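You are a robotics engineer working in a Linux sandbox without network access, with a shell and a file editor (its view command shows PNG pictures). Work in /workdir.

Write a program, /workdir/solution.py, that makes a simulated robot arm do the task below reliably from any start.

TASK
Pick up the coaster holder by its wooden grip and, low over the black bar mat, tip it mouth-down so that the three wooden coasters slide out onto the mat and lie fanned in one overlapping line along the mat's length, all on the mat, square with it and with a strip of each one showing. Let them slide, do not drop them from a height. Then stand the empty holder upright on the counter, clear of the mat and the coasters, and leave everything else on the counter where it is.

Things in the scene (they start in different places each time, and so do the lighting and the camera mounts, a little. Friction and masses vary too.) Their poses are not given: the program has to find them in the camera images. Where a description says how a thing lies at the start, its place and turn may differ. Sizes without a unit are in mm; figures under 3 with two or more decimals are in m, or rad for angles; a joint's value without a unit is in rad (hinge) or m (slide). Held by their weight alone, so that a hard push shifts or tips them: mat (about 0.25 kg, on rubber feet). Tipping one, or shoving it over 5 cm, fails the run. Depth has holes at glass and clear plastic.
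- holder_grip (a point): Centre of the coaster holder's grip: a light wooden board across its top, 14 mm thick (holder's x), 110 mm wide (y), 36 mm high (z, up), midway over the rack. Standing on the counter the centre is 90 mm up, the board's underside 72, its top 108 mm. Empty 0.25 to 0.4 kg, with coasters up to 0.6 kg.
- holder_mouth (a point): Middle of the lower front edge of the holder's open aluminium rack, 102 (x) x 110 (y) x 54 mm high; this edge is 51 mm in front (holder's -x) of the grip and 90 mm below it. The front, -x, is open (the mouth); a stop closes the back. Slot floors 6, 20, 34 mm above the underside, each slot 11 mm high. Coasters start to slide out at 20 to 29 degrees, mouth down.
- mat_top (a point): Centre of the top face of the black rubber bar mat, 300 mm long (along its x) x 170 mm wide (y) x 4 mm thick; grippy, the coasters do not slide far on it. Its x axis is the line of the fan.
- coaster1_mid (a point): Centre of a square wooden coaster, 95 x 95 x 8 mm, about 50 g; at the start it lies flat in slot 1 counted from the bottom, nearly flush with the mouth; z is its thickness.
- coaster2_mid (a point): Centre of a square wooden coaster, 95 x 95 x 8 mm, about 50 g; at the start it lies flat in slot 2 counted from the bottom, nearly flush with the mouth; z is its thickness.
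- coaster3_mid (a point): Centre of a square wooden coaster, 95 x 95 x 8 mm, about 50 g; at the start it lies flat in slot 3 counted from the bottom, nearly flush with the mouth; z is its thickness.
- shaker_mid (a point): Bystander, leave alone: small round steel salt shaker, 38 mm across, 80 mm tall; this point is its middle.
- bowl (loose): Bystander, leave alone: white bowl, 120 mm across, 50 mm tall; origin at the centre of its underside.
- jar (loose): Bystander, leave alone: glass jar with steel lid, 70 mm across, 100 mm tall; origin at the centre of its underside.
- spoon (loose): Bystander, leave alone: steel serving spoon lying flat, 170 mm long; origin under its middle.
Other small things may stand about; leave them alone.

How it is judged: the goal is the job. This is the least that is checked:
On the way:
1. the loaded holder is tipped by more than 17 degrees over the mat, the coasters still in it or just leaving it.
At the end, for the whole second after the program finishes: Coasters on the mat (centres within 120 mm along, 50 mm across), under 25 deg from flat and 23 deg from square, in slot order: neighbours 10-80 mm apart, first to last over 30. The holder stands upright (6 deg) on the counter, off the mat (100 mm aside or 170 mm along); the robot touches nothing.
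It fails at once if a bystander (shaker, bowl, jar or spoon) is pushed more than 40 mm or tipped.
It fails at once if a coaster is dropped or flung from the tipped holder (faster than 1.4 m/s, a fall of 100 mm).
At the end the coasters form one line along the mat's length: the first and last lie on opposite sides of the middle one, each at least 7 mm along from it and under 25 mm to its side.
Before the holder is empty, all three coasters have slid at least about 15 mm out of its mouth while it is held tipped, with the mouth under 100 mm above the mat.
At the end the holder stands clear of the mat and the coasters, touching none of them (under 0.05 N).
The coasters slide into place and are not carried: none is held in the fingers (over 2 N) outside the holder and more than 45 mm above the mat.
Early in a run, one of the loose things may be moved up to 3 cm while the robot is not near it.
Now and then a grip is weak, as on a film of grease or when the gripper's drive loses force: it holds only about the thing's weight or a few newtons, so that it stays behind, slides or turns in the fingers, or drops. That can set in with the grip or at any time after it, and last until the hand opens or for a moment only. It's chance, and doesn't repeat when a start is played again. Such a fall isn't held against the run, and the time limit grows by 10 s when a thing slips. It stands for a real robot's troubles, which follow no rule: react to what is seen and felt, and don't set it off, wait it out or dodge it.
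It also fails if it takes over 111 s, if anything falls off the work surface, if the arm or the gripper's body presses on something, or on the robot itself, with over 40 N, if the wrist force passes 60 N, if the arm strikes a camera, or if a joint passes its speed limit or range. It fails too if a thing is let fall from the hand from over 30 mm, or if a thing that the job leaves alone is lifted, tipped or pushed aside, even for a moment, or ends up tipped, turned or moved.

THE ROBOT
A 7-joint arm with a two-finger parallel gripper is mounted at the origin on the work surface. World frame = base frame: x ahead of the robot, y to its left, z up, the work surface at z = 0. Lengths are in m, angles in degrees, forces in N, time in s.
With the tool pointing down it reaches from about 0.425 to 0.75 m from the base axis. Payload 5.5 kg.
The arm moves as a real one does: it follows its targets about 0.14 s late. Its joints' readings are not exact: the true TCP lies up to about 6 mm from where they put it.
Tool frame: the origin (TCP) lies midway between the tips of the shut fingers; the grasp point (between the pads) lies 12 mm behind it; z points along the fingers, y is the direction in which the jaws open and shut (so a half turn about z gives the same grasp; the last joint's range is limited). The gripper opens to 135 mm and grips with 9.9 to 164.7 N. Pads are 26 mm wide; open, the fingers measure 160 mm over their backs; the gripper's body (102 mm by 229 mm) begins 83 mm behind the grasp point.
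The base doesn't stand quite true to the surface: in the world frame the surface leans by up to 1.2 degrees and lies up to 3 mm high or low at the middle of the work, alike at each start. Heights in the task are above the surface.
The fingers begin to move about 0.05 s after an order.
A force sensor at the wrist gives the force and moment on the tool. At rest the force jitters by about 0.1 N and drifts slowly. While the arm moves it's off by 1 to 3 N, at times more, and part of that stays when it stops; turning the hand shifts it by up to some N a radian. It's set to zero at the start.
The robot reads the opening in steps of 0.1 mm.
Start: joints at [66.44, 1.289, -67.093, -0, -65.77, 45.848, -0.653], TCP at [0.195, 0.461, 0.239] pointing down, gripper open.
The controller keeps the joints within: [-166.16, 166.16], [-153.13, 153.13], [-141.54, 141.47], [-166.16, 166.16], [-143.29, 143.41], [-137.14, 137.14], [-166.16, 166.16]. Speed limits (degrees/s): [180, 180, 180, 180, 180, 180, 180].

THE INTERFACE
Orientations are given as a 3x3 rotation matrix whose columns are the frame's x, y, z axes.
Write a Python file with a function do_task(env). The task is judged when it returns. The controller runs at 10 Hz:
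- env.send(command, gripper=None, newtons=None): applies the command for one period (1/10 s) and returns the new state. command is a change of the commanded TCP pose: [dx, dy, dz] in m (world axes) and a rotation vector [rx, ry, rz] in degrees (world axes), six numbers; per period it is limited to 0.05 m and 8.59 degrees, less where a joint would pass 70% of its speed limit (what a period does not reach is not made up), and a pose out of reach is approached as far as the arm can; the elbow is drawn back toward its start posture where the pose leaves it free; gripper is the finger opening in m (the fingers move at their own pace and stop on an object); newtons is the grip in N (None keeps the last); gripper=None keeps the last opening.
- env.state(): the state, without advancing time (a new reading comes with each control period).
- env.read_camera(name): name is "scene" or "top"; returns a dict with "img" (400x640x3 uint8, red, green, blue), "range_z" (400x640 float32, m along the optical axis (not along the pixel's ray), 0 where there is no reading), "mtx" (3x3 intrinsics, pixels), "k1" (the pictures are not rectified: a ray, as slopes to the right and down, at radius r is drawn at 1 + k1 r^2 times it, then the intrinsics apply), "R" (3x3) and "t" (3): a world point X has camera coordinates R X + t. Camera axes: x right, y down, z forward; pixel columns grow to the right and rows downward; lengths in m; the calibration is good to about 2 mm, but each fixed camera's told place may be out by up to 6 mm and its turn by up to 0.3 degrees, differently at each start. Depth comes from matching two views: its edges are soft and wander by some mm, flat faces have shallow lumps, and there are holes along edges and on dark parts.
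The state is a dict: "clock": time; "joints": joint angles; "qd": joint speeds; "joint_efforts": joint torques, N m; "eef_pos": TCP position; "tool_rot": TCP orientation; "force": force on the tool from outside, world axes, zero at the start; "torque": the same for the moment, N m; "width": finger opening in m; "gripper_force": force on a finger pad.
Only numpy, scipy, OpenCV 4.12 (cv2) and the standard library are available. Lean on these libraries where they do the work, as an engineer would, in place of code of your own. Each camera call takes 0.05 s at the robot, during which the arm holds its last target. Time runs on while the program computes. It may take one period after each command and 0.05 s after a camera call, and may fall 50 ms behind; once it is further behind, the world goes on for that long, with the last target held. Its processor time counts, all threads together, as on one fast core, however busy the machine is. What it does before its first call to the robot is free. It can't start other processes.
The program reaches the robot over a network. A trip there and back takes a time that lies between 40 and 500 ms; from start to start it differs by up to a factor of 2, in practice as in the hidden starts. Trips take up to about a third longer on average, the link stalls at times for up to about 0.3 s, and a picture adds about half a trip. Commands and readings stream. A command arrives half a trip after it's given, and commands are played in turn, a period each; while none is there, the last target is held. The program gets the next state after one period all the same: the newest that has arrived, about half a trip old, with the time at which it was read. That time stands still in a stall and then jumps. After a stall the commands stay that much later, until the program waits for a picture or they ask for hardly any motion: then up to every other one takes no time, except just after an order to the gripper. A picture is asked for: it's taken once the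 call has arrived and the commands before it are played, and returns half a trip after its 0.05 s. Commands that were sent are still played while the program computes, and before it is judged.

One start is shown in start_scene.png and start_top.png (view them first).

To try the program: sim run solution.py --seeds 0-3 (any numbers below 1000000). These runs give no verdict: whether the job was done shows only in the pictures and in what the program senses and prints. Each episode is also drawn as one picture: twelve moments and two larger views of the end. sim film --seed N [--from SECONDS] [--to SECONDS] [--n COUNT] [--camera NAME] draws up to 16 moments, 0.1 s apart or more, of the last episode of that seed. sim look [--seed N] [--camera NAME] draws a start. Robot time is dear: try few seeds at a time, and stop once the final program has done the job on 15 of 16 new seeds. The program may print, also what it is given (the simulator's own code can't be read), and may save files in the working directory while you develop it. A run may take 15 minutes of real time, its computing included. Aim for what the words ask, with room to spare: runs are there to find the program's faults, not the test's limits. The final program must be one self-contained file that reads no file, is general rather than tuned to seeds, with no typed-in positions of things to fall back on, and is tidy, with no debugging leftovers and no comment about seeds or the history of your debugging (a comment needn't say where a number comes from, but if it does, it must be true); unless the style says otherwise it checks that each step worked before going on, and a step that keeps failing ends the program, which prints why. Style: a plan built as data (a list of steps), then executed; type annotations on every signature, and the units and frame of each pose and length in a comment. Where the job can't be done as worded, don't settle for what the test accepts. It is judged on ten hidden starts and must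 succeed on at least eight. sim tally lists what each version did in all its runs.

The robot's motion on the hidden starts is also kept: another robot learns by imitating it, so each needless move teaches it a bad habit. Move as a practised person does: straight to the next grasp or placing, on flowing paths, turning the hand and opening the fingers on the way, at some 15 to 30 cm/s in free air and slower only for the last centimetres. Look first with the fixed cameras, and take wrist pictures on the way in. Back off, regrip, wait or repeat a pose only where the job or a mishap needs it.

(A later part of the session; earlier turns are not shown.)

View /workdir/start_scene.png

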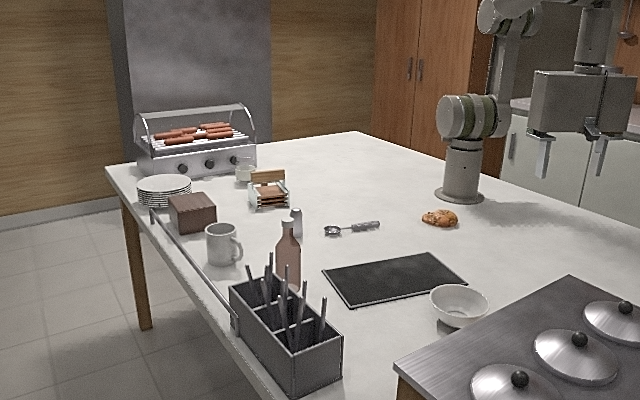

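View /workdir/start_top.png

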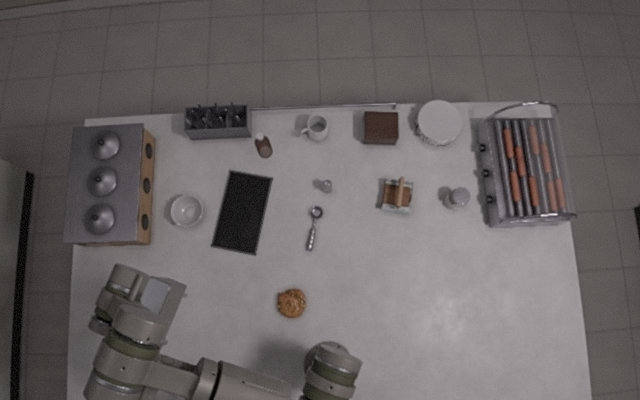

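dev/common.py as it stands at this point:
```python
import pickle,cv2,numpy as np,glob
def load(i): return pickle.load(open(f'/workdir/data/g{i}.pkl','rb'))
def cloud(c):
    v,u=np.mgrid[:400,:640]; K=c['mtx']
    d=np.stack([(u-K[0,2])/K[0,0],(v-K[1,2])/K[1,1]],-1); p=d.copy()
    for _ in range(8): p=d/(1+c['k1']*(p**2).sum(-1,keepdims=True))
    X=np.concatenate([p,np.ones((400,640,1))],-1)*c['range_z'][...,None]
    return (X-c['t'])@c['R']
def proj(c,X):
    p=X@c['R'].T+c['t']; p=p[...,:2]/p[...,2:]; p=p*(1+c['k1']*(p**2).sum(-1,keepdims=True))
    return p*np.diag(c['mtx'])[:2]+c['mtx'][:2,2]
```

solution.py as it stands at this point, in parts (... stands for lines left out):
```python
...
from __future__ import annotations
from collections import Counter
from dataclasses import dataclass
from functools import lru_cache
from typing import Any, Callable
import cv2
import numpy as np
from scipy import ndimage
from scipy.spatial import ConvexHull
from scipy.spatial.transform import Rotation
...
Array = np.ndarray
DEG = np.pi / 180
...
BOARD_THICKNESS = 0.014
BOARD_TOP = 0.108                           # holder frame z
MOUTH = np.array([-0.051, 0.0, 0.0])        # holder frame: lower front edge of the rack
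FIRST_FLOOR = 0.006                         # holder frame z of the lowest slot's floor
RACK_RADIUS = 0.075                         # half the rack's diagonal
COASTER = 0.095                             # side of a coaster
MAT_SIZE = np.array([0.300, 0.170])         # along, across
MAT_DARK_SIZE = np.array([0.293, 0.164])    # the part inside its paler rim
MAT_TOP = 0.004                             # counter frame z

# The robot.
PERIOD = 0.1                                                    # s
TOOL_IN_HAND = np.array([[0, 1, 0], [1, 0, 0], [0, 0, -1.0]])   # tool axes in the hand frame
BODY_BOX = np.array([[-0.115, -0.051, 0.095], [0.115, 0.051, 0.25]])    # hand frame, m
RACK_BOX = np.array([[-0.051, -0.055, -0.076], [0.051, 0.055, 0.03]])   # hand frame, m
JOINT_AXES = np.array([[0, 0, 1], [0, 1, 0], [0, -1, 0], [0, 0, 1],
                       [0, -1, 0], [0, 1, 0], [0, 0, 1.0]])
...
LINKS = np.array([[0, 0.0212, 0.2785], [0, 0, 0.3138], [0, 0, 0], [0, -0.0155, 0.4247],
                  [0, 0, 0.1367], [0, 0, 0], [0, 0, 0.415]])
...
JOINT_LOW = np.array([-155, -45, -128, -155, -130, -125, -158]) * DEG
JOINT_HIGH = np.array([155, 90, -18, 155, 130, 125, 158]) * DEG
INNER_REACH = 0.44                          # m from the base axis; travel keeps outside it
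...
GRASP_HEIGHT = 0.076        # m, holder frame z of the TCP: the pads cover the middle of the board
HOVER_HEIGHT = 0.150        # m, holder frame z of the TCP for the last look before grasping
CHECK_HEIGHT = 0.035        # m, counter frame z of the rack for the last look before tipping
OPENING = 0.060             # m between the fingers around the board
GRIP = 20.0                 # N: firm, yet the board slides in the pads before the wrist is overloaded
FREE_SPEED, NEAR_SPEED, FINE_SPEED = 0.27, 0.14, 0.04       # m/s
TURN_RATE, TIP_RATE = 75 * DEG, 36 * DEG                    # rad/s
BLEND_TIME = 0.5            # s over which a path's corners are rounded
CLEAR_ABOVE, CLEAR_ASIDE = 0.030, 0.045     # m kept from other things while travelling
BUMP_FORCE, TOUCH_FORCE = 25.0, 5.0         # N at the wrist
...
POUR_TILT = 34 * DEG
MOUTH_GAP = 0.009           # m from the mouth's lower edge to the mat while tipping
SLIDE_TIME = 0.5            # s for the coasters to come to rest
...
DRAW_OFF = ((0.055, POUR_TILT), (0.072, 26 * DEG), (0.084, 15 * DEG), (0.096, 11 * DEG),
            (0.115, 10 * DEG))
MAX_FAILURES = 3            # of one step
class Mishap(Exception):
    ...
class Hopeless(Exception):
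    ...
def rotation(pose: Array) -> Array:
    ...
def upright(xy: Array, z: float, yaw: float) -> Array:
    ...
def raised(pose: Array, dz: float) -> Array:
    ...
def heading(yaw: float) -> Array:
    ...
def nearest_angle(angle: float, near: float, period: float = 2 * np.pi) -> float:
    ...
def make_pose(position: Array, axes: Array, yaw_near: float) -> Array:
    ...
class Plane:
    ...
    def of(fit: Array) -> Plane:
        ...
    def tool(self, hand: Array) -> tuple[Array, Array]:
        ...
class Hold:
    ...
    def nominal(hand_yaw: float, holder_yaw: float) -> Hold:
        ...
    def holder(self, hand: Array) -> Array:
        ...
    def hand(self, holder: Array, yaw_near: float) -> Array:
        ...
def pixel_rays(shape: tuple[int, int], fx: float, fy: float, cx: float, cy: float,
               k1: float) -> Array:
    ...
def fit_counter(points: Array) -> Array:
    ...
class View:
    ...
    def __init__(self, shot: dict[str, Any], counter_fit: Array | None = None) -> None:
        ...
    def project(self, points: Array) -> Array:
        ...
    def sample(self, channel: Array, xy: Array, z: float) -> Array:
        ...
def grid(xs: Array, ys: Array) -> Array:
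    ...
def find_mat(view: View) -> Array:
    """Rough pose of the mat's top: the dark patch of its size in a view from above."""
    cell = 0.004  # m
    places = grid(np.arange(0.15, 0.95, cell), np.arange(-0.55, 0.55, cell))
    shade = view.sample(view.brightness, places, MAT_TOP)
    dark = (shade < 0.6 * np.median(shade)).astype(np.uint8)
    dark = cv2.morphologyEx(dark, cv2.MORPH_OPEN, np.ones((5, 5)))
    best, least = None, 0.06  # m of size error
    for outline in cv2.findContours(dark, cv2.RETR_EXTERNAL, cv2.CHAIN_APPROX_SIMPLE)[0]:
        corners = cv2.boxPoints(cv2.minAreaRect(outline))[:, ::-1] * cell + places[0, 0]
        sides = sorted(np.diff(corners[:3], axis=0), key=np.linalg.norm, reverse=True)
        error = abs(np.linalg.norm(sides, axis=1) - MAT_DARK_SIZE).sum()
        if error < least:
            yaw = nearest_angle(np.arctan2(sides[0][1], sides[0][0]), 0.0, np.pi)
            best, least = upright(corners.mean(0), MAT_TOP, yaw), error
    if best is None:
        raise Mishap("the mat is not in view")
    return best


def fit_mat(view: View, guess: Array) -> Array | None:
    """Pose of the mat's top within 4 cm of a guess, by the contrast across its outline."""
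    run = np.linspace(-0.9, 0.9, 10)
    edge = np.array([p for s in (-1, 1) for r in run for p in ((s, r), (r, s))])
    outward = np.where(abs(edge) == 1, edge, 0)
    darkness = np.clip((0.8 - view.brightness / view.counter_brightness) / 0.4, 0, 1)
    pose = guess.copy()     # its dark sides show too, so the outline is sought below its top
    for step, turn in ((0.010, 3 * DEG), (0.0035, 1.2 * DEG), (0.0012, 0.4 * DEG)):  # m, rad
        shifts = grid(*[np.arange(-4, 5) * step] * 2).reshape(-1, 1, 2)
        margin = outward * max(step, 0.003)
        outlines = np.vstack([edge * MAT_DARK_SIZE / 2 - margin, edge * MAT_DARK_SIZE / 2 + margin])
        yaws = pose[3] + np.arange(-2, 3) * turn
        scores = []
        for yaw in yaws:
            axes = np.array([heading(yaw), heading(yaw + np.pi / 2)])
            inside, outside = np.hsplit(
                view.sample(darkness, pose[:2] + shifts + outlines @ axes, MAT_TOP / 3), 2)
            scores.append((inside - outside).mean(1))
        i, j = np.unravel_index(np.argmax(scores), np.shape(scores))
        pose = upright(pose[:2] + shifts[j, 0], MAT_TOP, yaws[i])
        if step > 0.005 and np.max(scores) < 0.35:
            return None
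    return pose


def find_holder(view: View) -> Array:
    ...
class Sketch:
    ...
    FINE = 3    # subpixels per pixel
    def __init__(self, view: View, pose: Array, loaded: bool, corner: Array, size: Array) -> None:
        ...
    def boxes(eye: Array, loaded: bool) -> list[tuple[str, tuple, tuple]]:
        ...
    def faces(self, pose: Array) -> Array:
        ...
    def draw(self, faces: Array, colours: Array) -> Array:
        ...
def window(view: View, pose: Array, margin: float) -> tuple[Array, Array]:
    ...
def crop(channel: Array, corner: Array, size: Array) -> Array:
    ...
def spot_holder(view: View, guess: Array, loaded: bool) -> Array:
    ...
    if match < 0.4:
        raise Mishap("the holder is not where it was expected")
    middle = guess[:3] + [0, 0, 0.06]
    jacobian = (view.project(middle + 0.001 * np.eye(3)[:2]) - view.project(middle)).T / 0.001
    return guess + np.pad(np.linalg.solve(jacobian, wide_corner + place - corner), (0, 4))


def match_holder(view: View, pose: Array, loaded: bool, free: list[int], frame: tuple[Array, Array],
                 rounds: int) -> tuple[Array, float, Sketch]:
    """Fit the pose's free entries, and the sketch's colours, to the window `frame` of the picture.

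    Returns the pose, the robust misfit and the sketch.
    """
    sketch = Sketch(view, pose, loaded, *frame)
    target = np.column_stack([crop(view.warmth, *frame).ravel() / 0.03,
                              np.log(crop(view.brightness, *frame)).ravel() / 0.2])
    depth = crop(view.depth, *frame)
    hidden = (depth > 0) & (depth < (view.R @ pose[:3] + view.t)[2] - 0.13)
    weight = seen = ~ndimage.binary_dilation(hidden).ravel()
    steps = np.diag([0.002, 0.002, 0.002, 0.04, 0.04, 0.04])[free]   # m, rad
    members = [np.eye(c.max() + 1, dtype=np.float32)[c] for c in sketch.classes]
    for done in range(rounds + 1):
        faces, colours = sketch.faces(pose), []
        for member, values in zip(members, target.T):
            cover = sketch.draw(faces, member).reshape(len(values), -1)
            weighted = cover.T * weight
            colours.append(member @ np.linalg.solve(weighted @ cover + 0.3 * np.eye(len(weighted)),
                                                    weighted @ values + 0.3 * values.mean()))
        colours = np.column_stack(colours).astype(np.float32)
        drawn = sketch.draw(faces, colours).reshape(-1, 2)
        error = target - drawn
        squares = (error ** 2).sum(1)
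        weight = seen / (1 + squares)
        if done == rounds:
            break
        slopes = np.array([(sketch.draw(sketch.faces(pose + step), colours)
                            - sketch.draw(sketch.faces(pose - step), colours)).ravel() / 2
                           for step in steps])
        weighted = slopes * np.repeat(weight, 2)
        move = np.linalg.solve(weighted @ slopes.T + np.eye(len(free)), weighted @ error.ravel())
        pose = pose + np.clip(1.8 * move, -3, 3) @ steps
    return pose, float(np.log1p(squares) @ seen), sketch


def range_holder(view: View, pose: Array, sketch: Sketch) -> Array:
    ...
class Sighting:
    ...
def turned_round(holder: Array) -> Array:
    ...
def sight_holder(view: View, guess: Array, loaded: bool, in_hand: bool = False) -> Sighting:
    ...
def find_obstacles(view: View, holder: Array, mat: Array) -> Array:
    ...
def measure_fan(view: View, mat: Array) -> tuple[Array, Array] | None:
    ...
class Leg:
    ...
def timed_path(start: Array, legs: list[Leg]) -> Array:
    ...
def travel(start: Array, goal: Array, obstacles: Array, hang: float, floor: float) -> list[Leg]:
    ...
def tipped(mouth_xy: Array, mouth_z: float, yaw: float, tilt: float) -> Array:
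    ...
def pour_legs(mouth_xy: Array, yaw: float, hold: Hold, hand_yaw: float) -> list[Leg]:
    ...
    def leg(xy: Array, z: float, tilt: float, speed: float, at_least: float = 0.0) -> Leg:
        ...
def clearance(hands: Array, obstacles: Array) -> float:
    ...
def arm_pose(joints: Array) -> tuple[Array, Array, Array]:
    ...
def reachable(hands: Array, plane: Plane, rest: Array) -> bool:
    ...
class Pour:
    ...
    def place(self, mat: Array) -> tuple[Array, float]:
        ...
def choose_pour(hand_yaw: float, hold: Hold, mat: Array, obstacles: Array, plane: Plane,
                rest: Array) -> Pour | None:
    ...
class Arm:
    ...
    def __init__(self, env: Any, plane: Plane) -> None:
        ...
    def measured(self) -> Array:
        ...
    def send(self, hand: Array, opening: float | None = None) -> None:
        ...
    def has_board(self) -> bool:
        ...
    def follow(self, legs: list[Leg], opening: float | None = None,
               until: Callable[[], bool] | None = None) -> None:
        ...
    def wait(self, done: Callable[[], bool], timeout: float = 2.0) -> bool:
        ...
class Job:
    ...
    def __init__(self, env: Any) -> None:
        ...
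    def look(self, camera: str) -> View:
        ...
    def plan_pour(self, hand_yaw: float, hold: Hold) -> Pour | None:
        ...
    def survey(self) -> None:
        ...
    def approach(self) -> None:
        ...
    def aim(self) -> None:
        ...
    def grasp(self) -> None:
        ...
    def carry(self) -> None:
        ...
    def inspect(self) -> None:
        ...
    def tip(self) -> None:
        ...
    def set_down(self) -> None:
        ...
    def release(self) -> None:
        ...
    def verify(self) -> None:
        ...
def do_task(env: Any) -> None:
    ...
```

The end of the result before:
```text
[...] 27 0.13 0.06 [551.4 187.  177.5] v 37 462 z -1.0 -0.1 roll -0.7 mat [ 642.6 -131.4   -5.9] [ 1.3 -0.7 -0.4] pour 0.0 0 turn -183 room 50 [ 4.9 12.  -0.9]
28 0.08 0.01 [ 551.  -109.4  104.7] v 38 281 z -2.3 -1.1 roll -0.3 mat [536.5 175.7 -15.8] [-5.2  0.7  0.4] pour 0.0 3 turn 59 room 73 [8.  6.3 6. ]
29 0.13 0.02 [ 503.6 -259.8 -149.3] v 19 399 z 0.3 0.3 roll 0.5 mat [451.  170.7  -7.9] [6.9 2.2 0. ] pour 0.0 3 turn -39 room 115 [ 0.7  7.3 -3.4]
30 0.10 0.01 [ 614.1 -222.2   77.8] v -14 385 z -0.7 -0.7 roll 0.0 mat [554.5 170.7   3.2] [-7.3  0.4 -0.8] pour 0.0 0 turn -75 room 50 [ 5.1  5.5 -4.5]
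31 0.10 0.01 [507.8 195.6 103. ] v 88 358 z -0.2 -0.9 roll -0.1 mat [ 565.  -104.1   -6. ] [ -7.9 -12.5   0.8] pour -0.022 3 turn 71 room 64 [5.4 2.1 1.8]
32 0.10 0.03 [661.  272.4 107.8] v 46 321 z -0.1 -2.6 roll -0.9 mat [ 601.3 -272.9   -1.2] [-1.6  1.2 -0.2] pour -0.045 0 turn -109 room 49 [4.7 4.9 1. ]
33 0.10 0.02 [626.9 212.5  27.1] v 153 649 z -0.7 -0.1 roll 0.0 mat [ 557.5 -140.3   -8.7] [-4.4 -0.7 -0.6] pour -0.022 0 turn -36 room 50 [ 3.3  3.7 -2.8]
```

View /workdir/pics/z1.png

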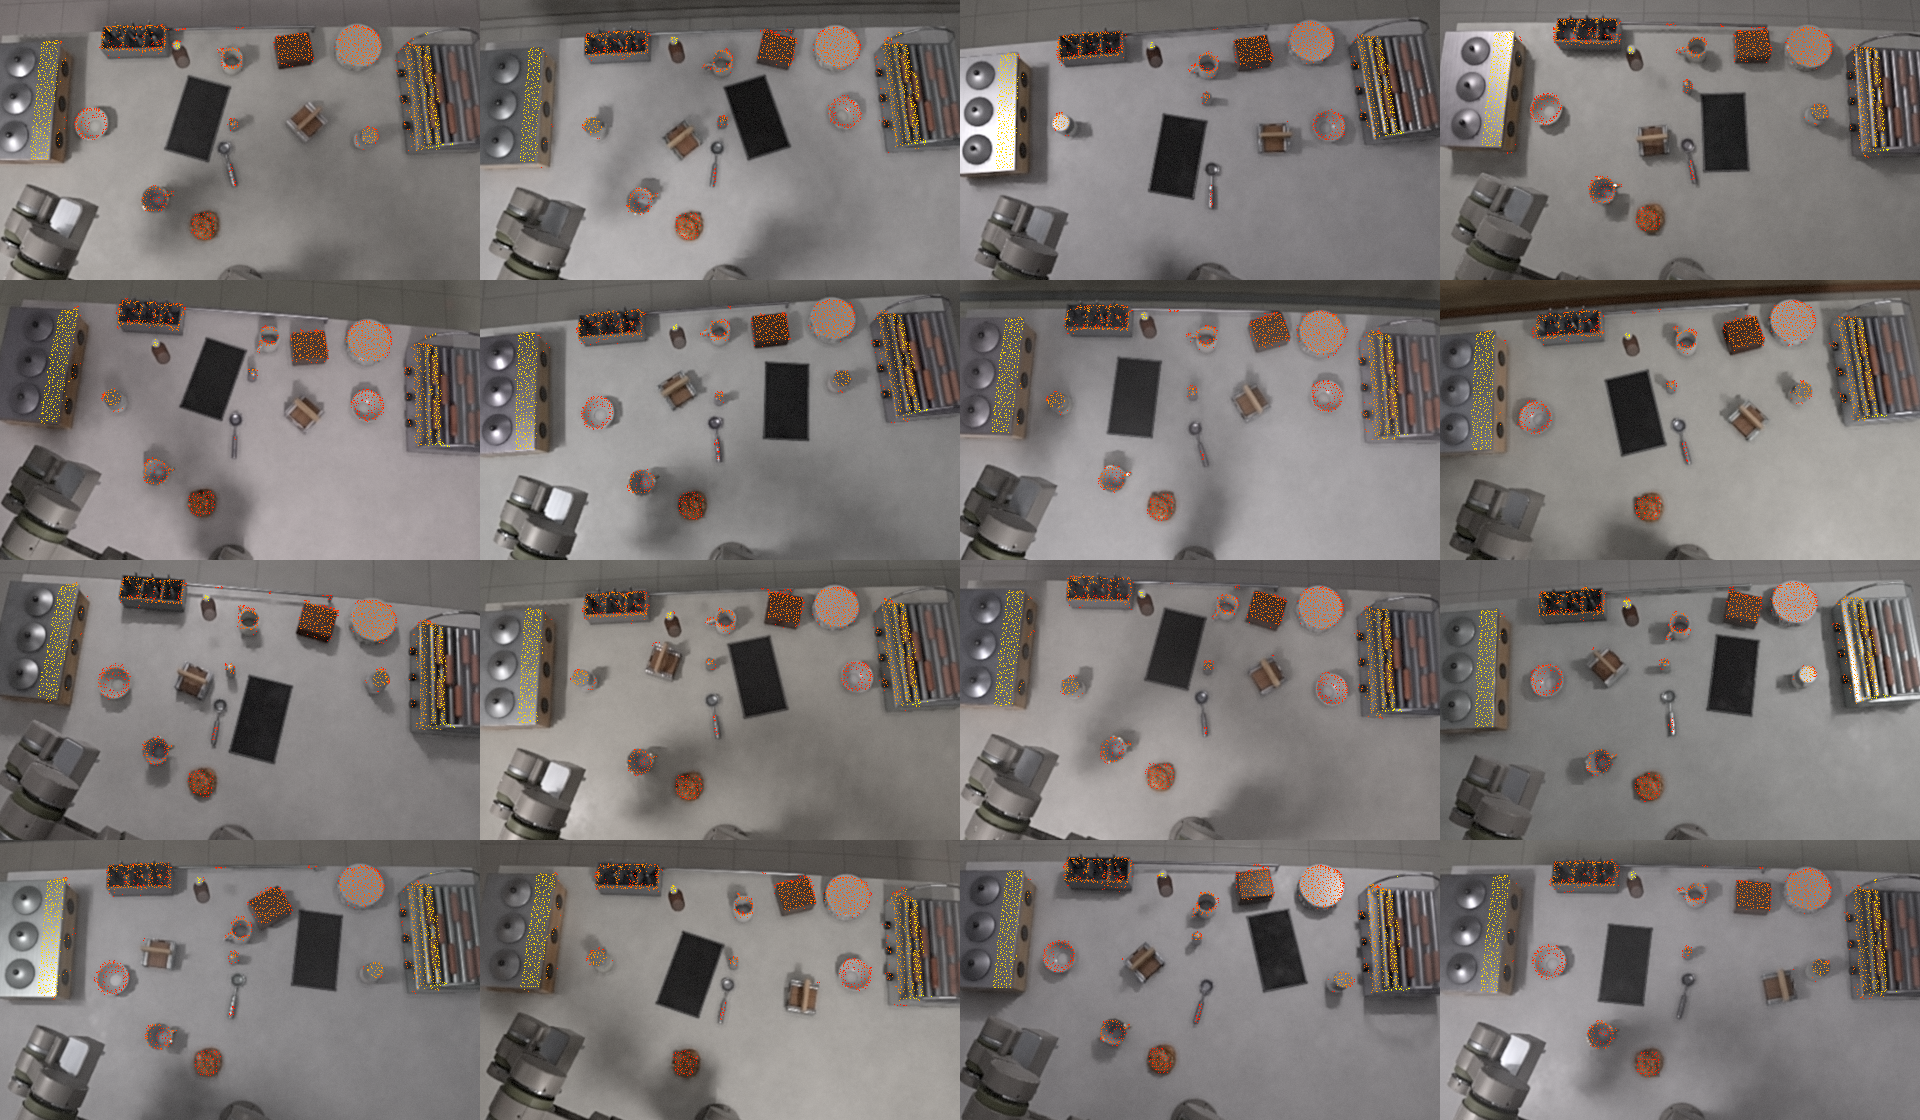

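```bash
cd /workdir; cat > dev/t4.py <<'E'
import sys; sys.path.insert(0,'/workdir')
from common import load
from solution import *
np.set_printoptions(precision=1,suppress=True,linewidth=220)
U=np.array([1e3,1e3,1e3,57.3,57.3,57.3]); rows=[]
for i in (8,23,4):
    g=load(i); top,sc=View(g['top'][0]),View(g['scene'][0]); p=find_holder(top); row=[]
    for v in (top,sc):
        p=spot_holder(v,p,True); fr=window(v,p,.014)
        row.append(cv2.resize(crop(v.image,*fr)[...,::-1],(240,240),interpolation=2))
        for q in (p,turned_round(p)):
            for n in (2,4,8):
                r,c,sk=match_holder(v,q,True,[0,1,3],fr,n); print(i,n,r*U,round(c))
            f=sk.faces(r); im=cv2.resize(crop(v.image,*fr)[...,::-1],(240,240),interpolation=2); f=cv2.resize(sk.classes[1][f].astype(np.uint8),(240,240),interpolation=0)
            im[(f!=np.roll(f,1,0))|(f!=np.roll(f,1,1))]=(0,255,0); row.append(im)
    rows.append(np.hstack(row))
for ids in ((1,9,18),(12,31,7)):
  row=[]
  for i in ids:
    g=load(i); top,sc=View(g['top'][0]),View(g['scene'][0]); m=fit_mat(top,find_mat(top))
    for v in (top,sc):
        m=fit_mat(v,m); pl=grid(np.arange(-.19,.19,.001),np.arange(-.12,.12,.001)); im=v.sample(v.image,m[:2]+pl@rotation(m)[:2,:2].T,.004/3)[...,::-1].copy()
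        cv2.rectangle(im,(120-85,40),(120+85,340),(0,255,0)); row.append(im)
  rows.append(np.hstack(row))
cv2.imwrite('/workdir/pics/z1.png',np.vstack(rows))
E
OMP_NUM_THREADS=1 python3 dev/t4.py
```

View /workdir/pics/z1.png

```text
8 2 [574.9 187.3   0.  162.1   0.    0. ] 1474
8 4 [574.9 186.9   0.  161.9   0.    0. ] 1463
8 8 [574.4 186.5   0.  161.8   0.    0. ] 1499
8 2 [576.5 186.9   0.  -17.7   0.    0. ] 1406
8 4 [578.  186.1   0.  -17.6   0.    0. ] 1351
8 8 [578.6 186.    0.  -17.6   0.    0. ] 1342
8 2 [571.3 188.    0.  161.7   0.    0. ] 5455
8 4 [571.8 188.2   0.  161.4   0.    0. ] 5101
8 8 [573.1 189.8   0.  161.6   0.    0. ] 5038
8 2 [572.3 187.7   0.  -18.3   0.    0. ] 5290
8 4 [574.  189.4   0.  -18.6   0.    0. ] 4915
8 8 [574.9 190.5   0.  -18.4   0.    0. ] 4869
23 2 [ 496.3 -132.5    0.   152.1    0.     0. ] 1213
23 4 [ 496.2 -132.4    0.   151.9    0.     0. ] 1196
23 8 [ 496.4 -132.4    0.   151.5    0.     0. ] 1197
23 2 [ 497.4 -132.7    0.   -28.2    0.     0. ] 1249
23 4 [ 498.5 -133.4    0.   -28.4    0.     0. ] 1222
23 8 [ 501.5 -135.2    0.   -29.4    0.     0. ] 1128
23 2 [ 500.1 -122.8    0.   150.7    0.     0. ] 603
23 4 [ 500.  -122.9    0.   150.5    0.     0. ] 602
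23 8 [ 500.3 -122.7    0.   150.8    0.     0. ] 596
23 2 [ 501.3 -123.2    0.   -28.7    0.     0. ] 595
23 4 [ 501.2 -123.4    0.   -28.7    0.     0. ] 593
23 8 [ 501.3 -123.5    0.   -28.6    0.     0. ] 602
4 2 [ 566.3 -226.6    0.   141.4    0.     0. ] 973
4 4 [ 566.3 -226.6    0.   141.5    0.     0. ] 973
4 8 [ 566.3 -226.6    0.   141.5    0.     0. ] 973
4 2 [ 567.5 -227.2    0.   -38.3    0.     0. ] 979
4 4 [ 567.6 -227.6    0.   -38.4    0.     0. ] 977
4 8 [ 568.1 -227.7    0.   -38.2    0.     0. ] 967
4 2 [ 574.9 -220.1    0.   141.6    0.     0. ] 675
4 4 [ 575.1 -219.7    0.   141.7    0.     0. ] 674
4 8 [ 575.2 -219.7    0.   141.8    0.     0. ] 674
4 2 [ 575.9 -220.9    0.   -37.9    0.     0. ] 676
4 4 [ 575.9 -220.7    0.   -37.9    0.     0. ] 673
4 8 [ 576.  -220.4    0.   -37.9    0.     0. ] 674
```

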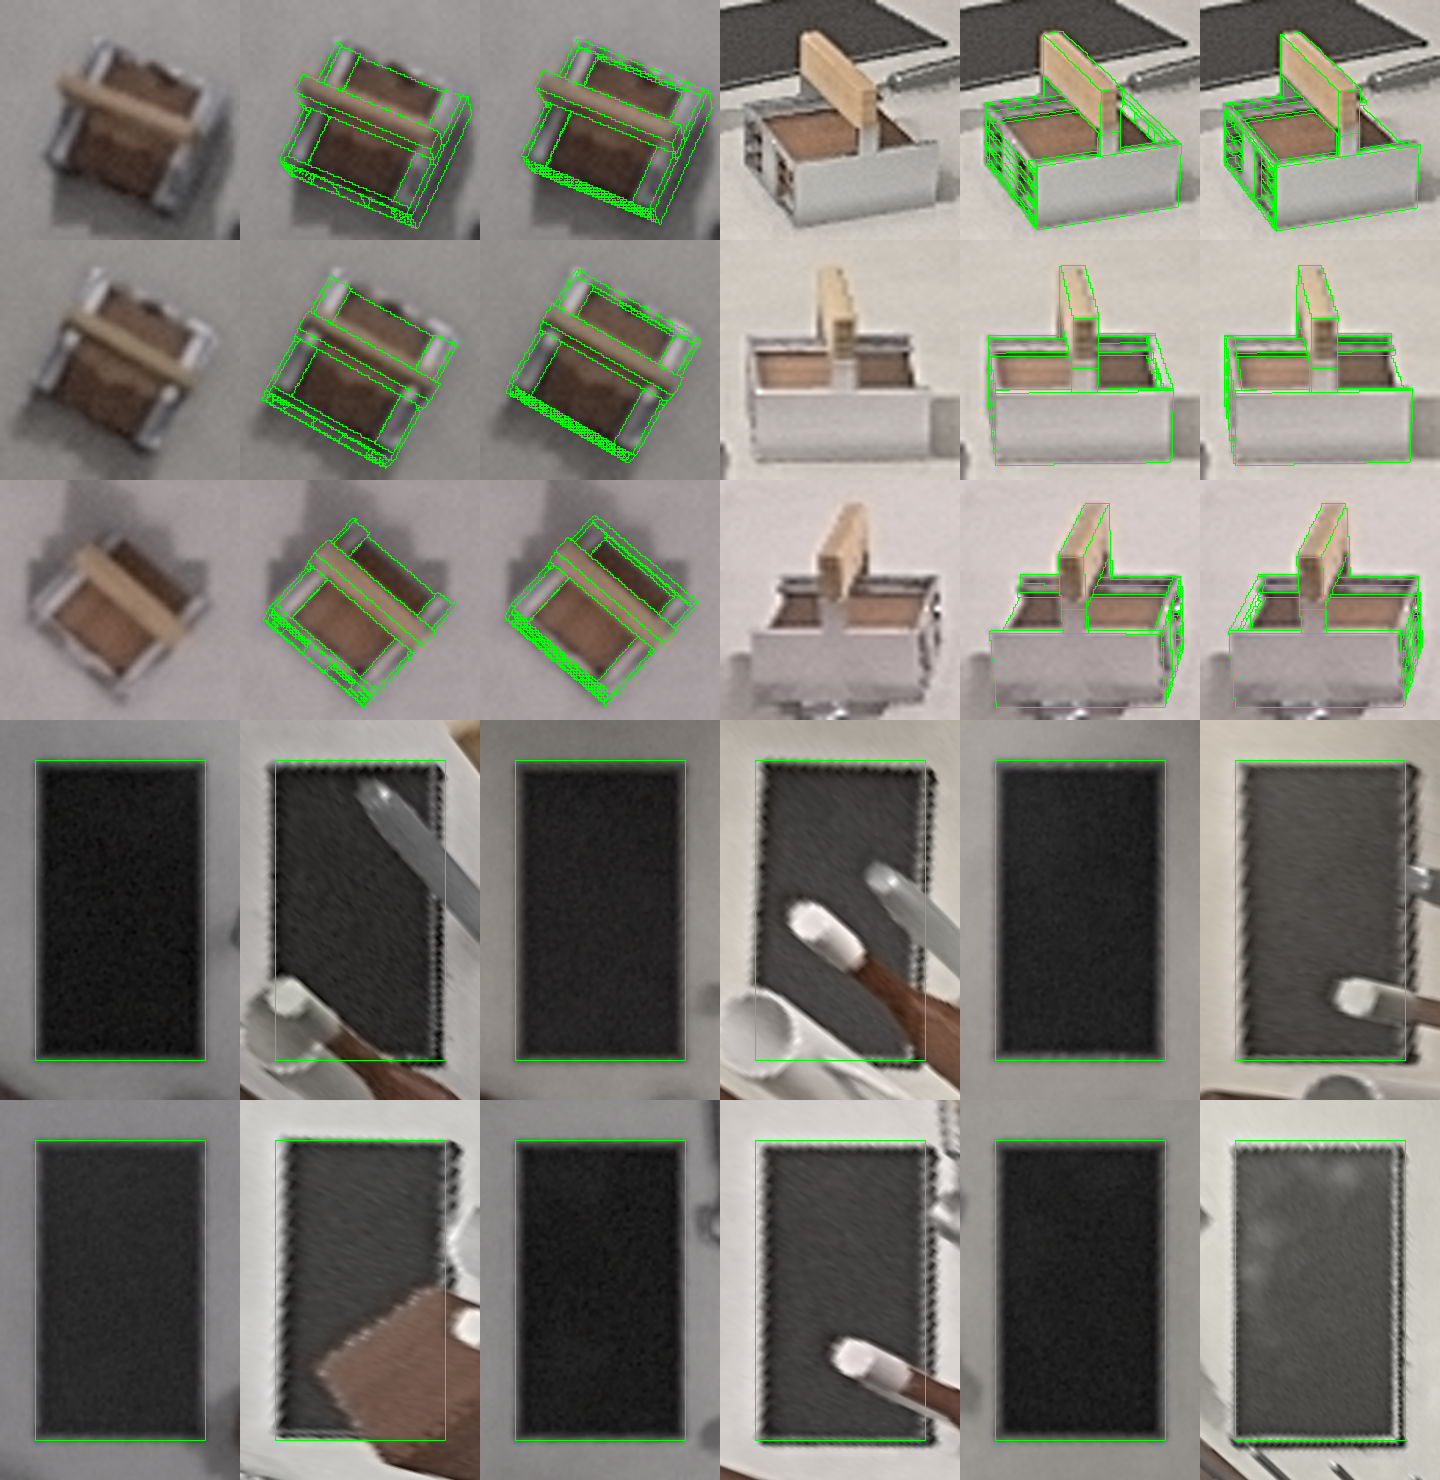

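```bash
cd /workdir; python3 - <<'E'
s=open('solution.py').read()
a=s.index("    for done in range(rounds + 1):"); b=s.index("        slopes = np.array(")
s=s[:a]+'''    for rounds_left in range(10, -1, -1):
        faces = sketch.faces(pose)
        covers = [sketch.draw(faces, member).reshape(len(target), -1) for member in members]
        for _ in range(3):
            fits = []
            for cover, values in zip(covers, target.T):
                weighted = cover.T * weight
                fits.append(np.linalg.solve(weighted @ cover + 0.3 * np.eye(len(weighted)),
                                            weighted @ values + 0.3 * values.mean()).astype(np.float32))
            error = target - np.column_stack([cover @ fit for cover, fit in zip(covers, fits)])
            squares = (error ** 2).sum(1)
            weight = seen / (1 + squares)
        if rounds_left == 0 or abs(move).max() < 0.06:
            break
        colours = np.column_stack([member @ fit for member, fit in zip(members, fits)])
'''+s[b:]
s=s.replace("""    for rounds_left in""","""    move = np.ones(len(free))
    for rounds_left in""")
s=s.replace("""free: list[int], frame: tuple[Array, Array],
                 rounds: int)""","""free: list[int],
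                 frame: tuple[Array, Array])""").replace("frame, 4)","frame)").replace("frame, 2)","frame)")
s=s.replace("np.clip(1.8 * move","np.clip(2 * move")
a=s.index("    darkness = np.clip("); b=s.index("        yaws = pose[3]")
s=s[:a]+'''    rimless = cv2.morphologyEx(view.brightness, cv2.MORPH_OPEN, np.ones((3, 3)))
    darkness = np.clip((0.9 - rimless / view.counter_brightness) / 0.4, 0, 1)
    outlines = np.vstack([edge * MAT_SIZE / 2 + side * margin * outward
                          for side in (-1, 1) for margin in (0.003, 0.008, 0.013)])     # m, mat frame
    pose = guess.copy()     # its dark sides show too, so the outline is sought at half its height
    for step, turn in ((0.010, 3 * DEG), (0.002, 0.8 * DEG)):  # m, rad
        shifts = grid(*[np.arange(-4, 5) * step] * 2).reshape(-1, 1, 2)
'''+s[b:]
s=s.replace("MAT_TOP / 3), 2)","MAT_TOP / 2), 2)").replace("""        if step > 0.005 and np.max(scores) < 0.35:
            return None
    return pose""","""    return pose if np.max(scores) > 0.4 else None""")
s=s.replace("MAT_DARK_SIZE = np.array([0.293, 0.164])    # the part inside its paler rim\n","").replace("MAT_DARK_SIZE","MAT_SIZE")
open('solution.py','w').write(s)
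E
OMP_NUM_THREADS=1 python3 dev/t3.py | cut -c1-150
```

```text
0 0.19 0.03 [ 577.2 -251.9 -138.6] v 38 343 z -0.2 0.0 roll 0.1 mat [611.8 142.3 -16.4] [-0.5  5.4 -0.8] pour -0.045 3 turn -58 room 45 [-1.4 -4.3 -3.
1 0.21 0.05 [529.5 142.   37.2] v 180 667 z 0.1 -0.6 roll -0.5 mat [ 615.9 -134.6   15.3] [-1.1 -0.8  0.8] pour -0.045 0 turn -22 room 43 [ 3.7  0.  -
2 0.15 0.03 [ 510.6 -268.3   -3.7] v 110 109 z 0.1 -1.1 roll 0.2 mat [476.8  81.4 -14. ] [-0.3  0.5  0. ] pour -0.022 0 turn -10 room 42 [-3.3  0.8 -1
3 0.19 0.02 [502.5 117.8   6.7] v 141 449 z -0.7 -0.1 roll -1.1 mat [ 545.6 -145.1    3.1] [2.3 1.8 1.4] pour 0.0 0 turn -4 room 56 [ 4.5  8.7 -3.5]
4 0.16 0.02 [ 571.6 -223.6  -38.2] v -6 9 z -1.9 0.5 roll -1.1 mat [690.  124.2 -14.9] [-1.5 -4.   0. ] pour 0.0 0 turn 23 room 67 [8.  9.4 4.1]
5 0.19 0.05 [639.6 146.   28.9] v 131 804 z 0.7 0.2 roll -1.1 mat [ 574.9 -256.1   -7.5] [ 3.9 -0.2  0. ] pour -0.045 0 turn -36 room 58 [4.6 2.4 0.1]
6 0.16 0.08 [ 603.6 -192.6  122.2] v 34 163 z -0.4 -1.2 roll 0.7 mat [622.8 236.6  -4.1] [-0.9 -0.   0. ] pour -0.022 0 turn -126 room 54 [8.6 2.4 2.1
7 0.16 0.03 [ 506.6 -257.   -49.4] v 105 74 z 0.5 -2.4 roll 0.4 mat [573.5 153.7   9.5] [-2.6  0.8  0.8] pour -0.022 0 turn 59 room 49 [10.5 11.3  0.7
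8 0.23 0.03 [576.7 188.5 -18.2] v 136 155 z 0.8 1.0 roll -2.8 mat [464.7 -68.   -9. ] [-2.3 -2.3 -0.8] pour 0.022 0 turn 9 room 80 [3.9 8.9 0.3]
9 0.21 0.05 [681.1 207.5  70.4] v 144 851 z -0.1 -1.4 roll 0.2 mat [ 619.5 -141.4    9.5] [0.3 0.7 0.8] pour -0.045 0 turn -61 room 46 [-1.7  2.2  0.4
10 0.18 0.02 [ 601.9 -253.9  -58.7] v 96 197 z -2.1 -0.9 roll -0.4 mat [707.5  89.  -12.5] [-3.   1.1  0.8] pour 0.0 0 turn 46 room 48 [4.6 7.6 2. ]
11 0.22 0.02 [666.4 258.3 -47.9] v 34 145 z 0.0 -0.3 roll -2.5 mat [ 613.4 -207.4  -11.3] [ 0.3 -1.7  0. ] pour -0.045 0 turn 37 room 48 [ 8.2  8.5 -1
12 0.19 0.04 [616.6 304.   -9. ] v 88 476 z -3.5 -1.8 roll -0.2 mat [ 634.6 -284.4   -8.3] [-1.  -3.7 -0.8] pour -0.022 0 turn 1 room 44 [1.5 3.9 0.1]
13 0.17 0.01 [ 471.3 -288.4   83.8] v 51 277 z -0.7 -2.7 roll 0.0 mat [548.7 123.6 -15.9] [-2.4  3.2  0. ] pour 0.0 3 turn 80 room 82 [ 4.  -2.   2.2]
14 0.25 0.06 [565.7 199.7  44.8] v 112 565 z -2.2 -0.7 roll -0.6 mat [ 633.4 -285.1   12.9] [-0.1 -0.4 -1.4] pour -0.045 0 turn -32 room 36 [ 5.4  5.5
15 0.14 0.02 [ 496.2 -341.4  -78.9] v 142 243 z -2.8 1.1 roll 0.6 mat [578.7 220.7  -4. ] [ 0.8  7.3 -0.8] pour 0.0 0 turn 75 room 65 [15.6  4.8  3.6]
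16 0.20 0.02 [ 656.2 -125.5  -13.9] v 120 51 z 1.5 -1.5 roll -0.9 mat [521.3 185.1 -15.6] [-0.5  1.7  0. ] pour 0.0 0 turn -2 room 78 [ 0.4  4.  -0.7]
17 0.17 0.04 [504.8 137.8 -88.9] v -5 371 z 1.0 -1.9 roll -0.5 mat [ 579.9 -232.    -5.4] [-0.7  4.9  0.8] pour -0.045 0 turn 83 room 46 [7.  9.1 1.7]
18 0.18 0.05 [624.2 233.8 125.3] v -13 86 z 0.4 -2.1 roll 1.0 mat [ 600.2 -197.   -14.1] [-2.3 -5.1  0. ] pour -0.045 0 turn -139 room 52 [4.9 8.4 0.1
19 0.22 0.08 [ 519.9  364.3 -163.8] v 56 576 z -2.4 0.0 roll -1.4 mat [ 577.2 -263.7  -14.7] [ 0.2 -0.3 -0.8] pour -0.022 0 turn 149 room 49 [-1.   3.
20 0.17 0.03 [522.7 264.9 109.5] v 83 151 z -0.1 -2.7 roll -1.7 mat [ 575.7 -209.9    0.8] [-3.7  5.9  0. ] pour -0.045 3 turn 71 room 108 [6.9 7.1 1.
21 0.19 0.08 [ 495.5 -206.3  105. ] v 38 238 z 0.7 -1.4 roll 0.9 mat [623.3 266.  -14. ] [-1.8  2.1  0. ] pour 0.0 0 turn -119 room 19 [ 1.5 -1.5 -0.1
22 0.22 0.01 [566.8 178.9 -77.1] v 65 360 z -1.7 -0.2 roll 0.6 mat [ 496.  -215.9    5.4] [ 0.6 -2.7  0. ] pour 0.0 0 turn 82 room 99 [-1.6  8.   4.2]
23 0.19 0.04 [ 502.2 -129.7  -28.8] v 136 8 z 1.4 -1.1 roll -0.2 mat [527.8 341.4 -13.6] [ 1.  -0.3  0. ] pour 0.0 0 turn 15 room 59 [ 6.2 17.3 -0.3]
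24 0.20 0.02 [610.4 152.7  69.6] v 98 763 z -0.6 -0.1 roll -0.7 mat [ 542.6 -118.1    0. ] [1.4 4.1 0. ] pour 0.0 0 turn -70 room 76 [7.9 0.4 0.7]
25 0.16 0.01 [ 455.1 -298.5 -139.7] v 48 282 z -1.8 1.7 roll 1.8 mat [580.8  99.6  -4.1] [8.1 0.4 0. ] pour -0.022 3 turn -44 room 83 [1.4 5.5 3.1]
26 0.16 0.02 [ 607.1 -126.2  164.9] v -10 151 z 2.3 2.0 roll 0.6 mat [516.1 306.    7.1] [ 0.2 -0.7  0.8] pour -0.022 3 turn 22 room 70 [10.8 19.5 -3.
27 0.23 0.06 [550.8 186.4 177.6] v 25 397 z -0.5 -0.4 roll -0.8 mat [ 642.2 -131.9   -5.5] [ 5.7 -1.8 -0.8] pour 0.0 0 turn -183 room 49 [ 5.6 12.5 -0
28 0.18 0.01 [ 550.7 -109.1  104.8] v 33 279 z -2.2 -1.0 roll -0.2 mat [537.3 175.4 -15.8] [-0.8 -0.5 -0.8] pour 0.0 3 turn 59 room 73 [8.3 6.  5.9]
29 0.19 0.02 [ 502.9 -260.7 -149. ] v 29 397 z 0.1 0.4 roll 0.6 mat [450.4 169.7  -7.9] [ 6.2  4.9 -0.8] pour 0.0 3 turn -39 room 114 [ 1.3  8.2 -3.6]
30 0.19 0.01 [ 614.4 -221.4   77.2] v -16 348 z -0.7 -0.7 roll 0.1 mat [553.3 170.5   3.6] [ 1.4 -0.8  0. ] pour 0.0 0 turn -74 room 51 [ 4.9  4.7 -3.
31 0.19 0.01 [507.6 197.1 103.1] v 68 344 z -0.2 -1.1 roll -0.4 mat [ 565.2 -105.1   -6. ] [-1.1 -0.8  0. ] pour -0.022 3 turn 71 room 65 [5.7 0.6 1.7
32 0.20 0.05 [661.1 272.8 107.9] v 45 310 z -0.1 -2.8 roll -0.8 mat [ 601.7 -272.9   -0.8] [0.3 0.9 0. ] pour -0.045 0 turn -109 room 48 [4.6 4.5 0.9]
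33 0.18 0.03 [627.  212.6  27. ] v 155 633 z -0.6 -0.1 roll 0.1 mat [ 557.7 -140.9   -8.3] [ 0.1 -2.  -0.8] pour -0.022 0 turn -35 room 50 [ 3.2  3.6
```

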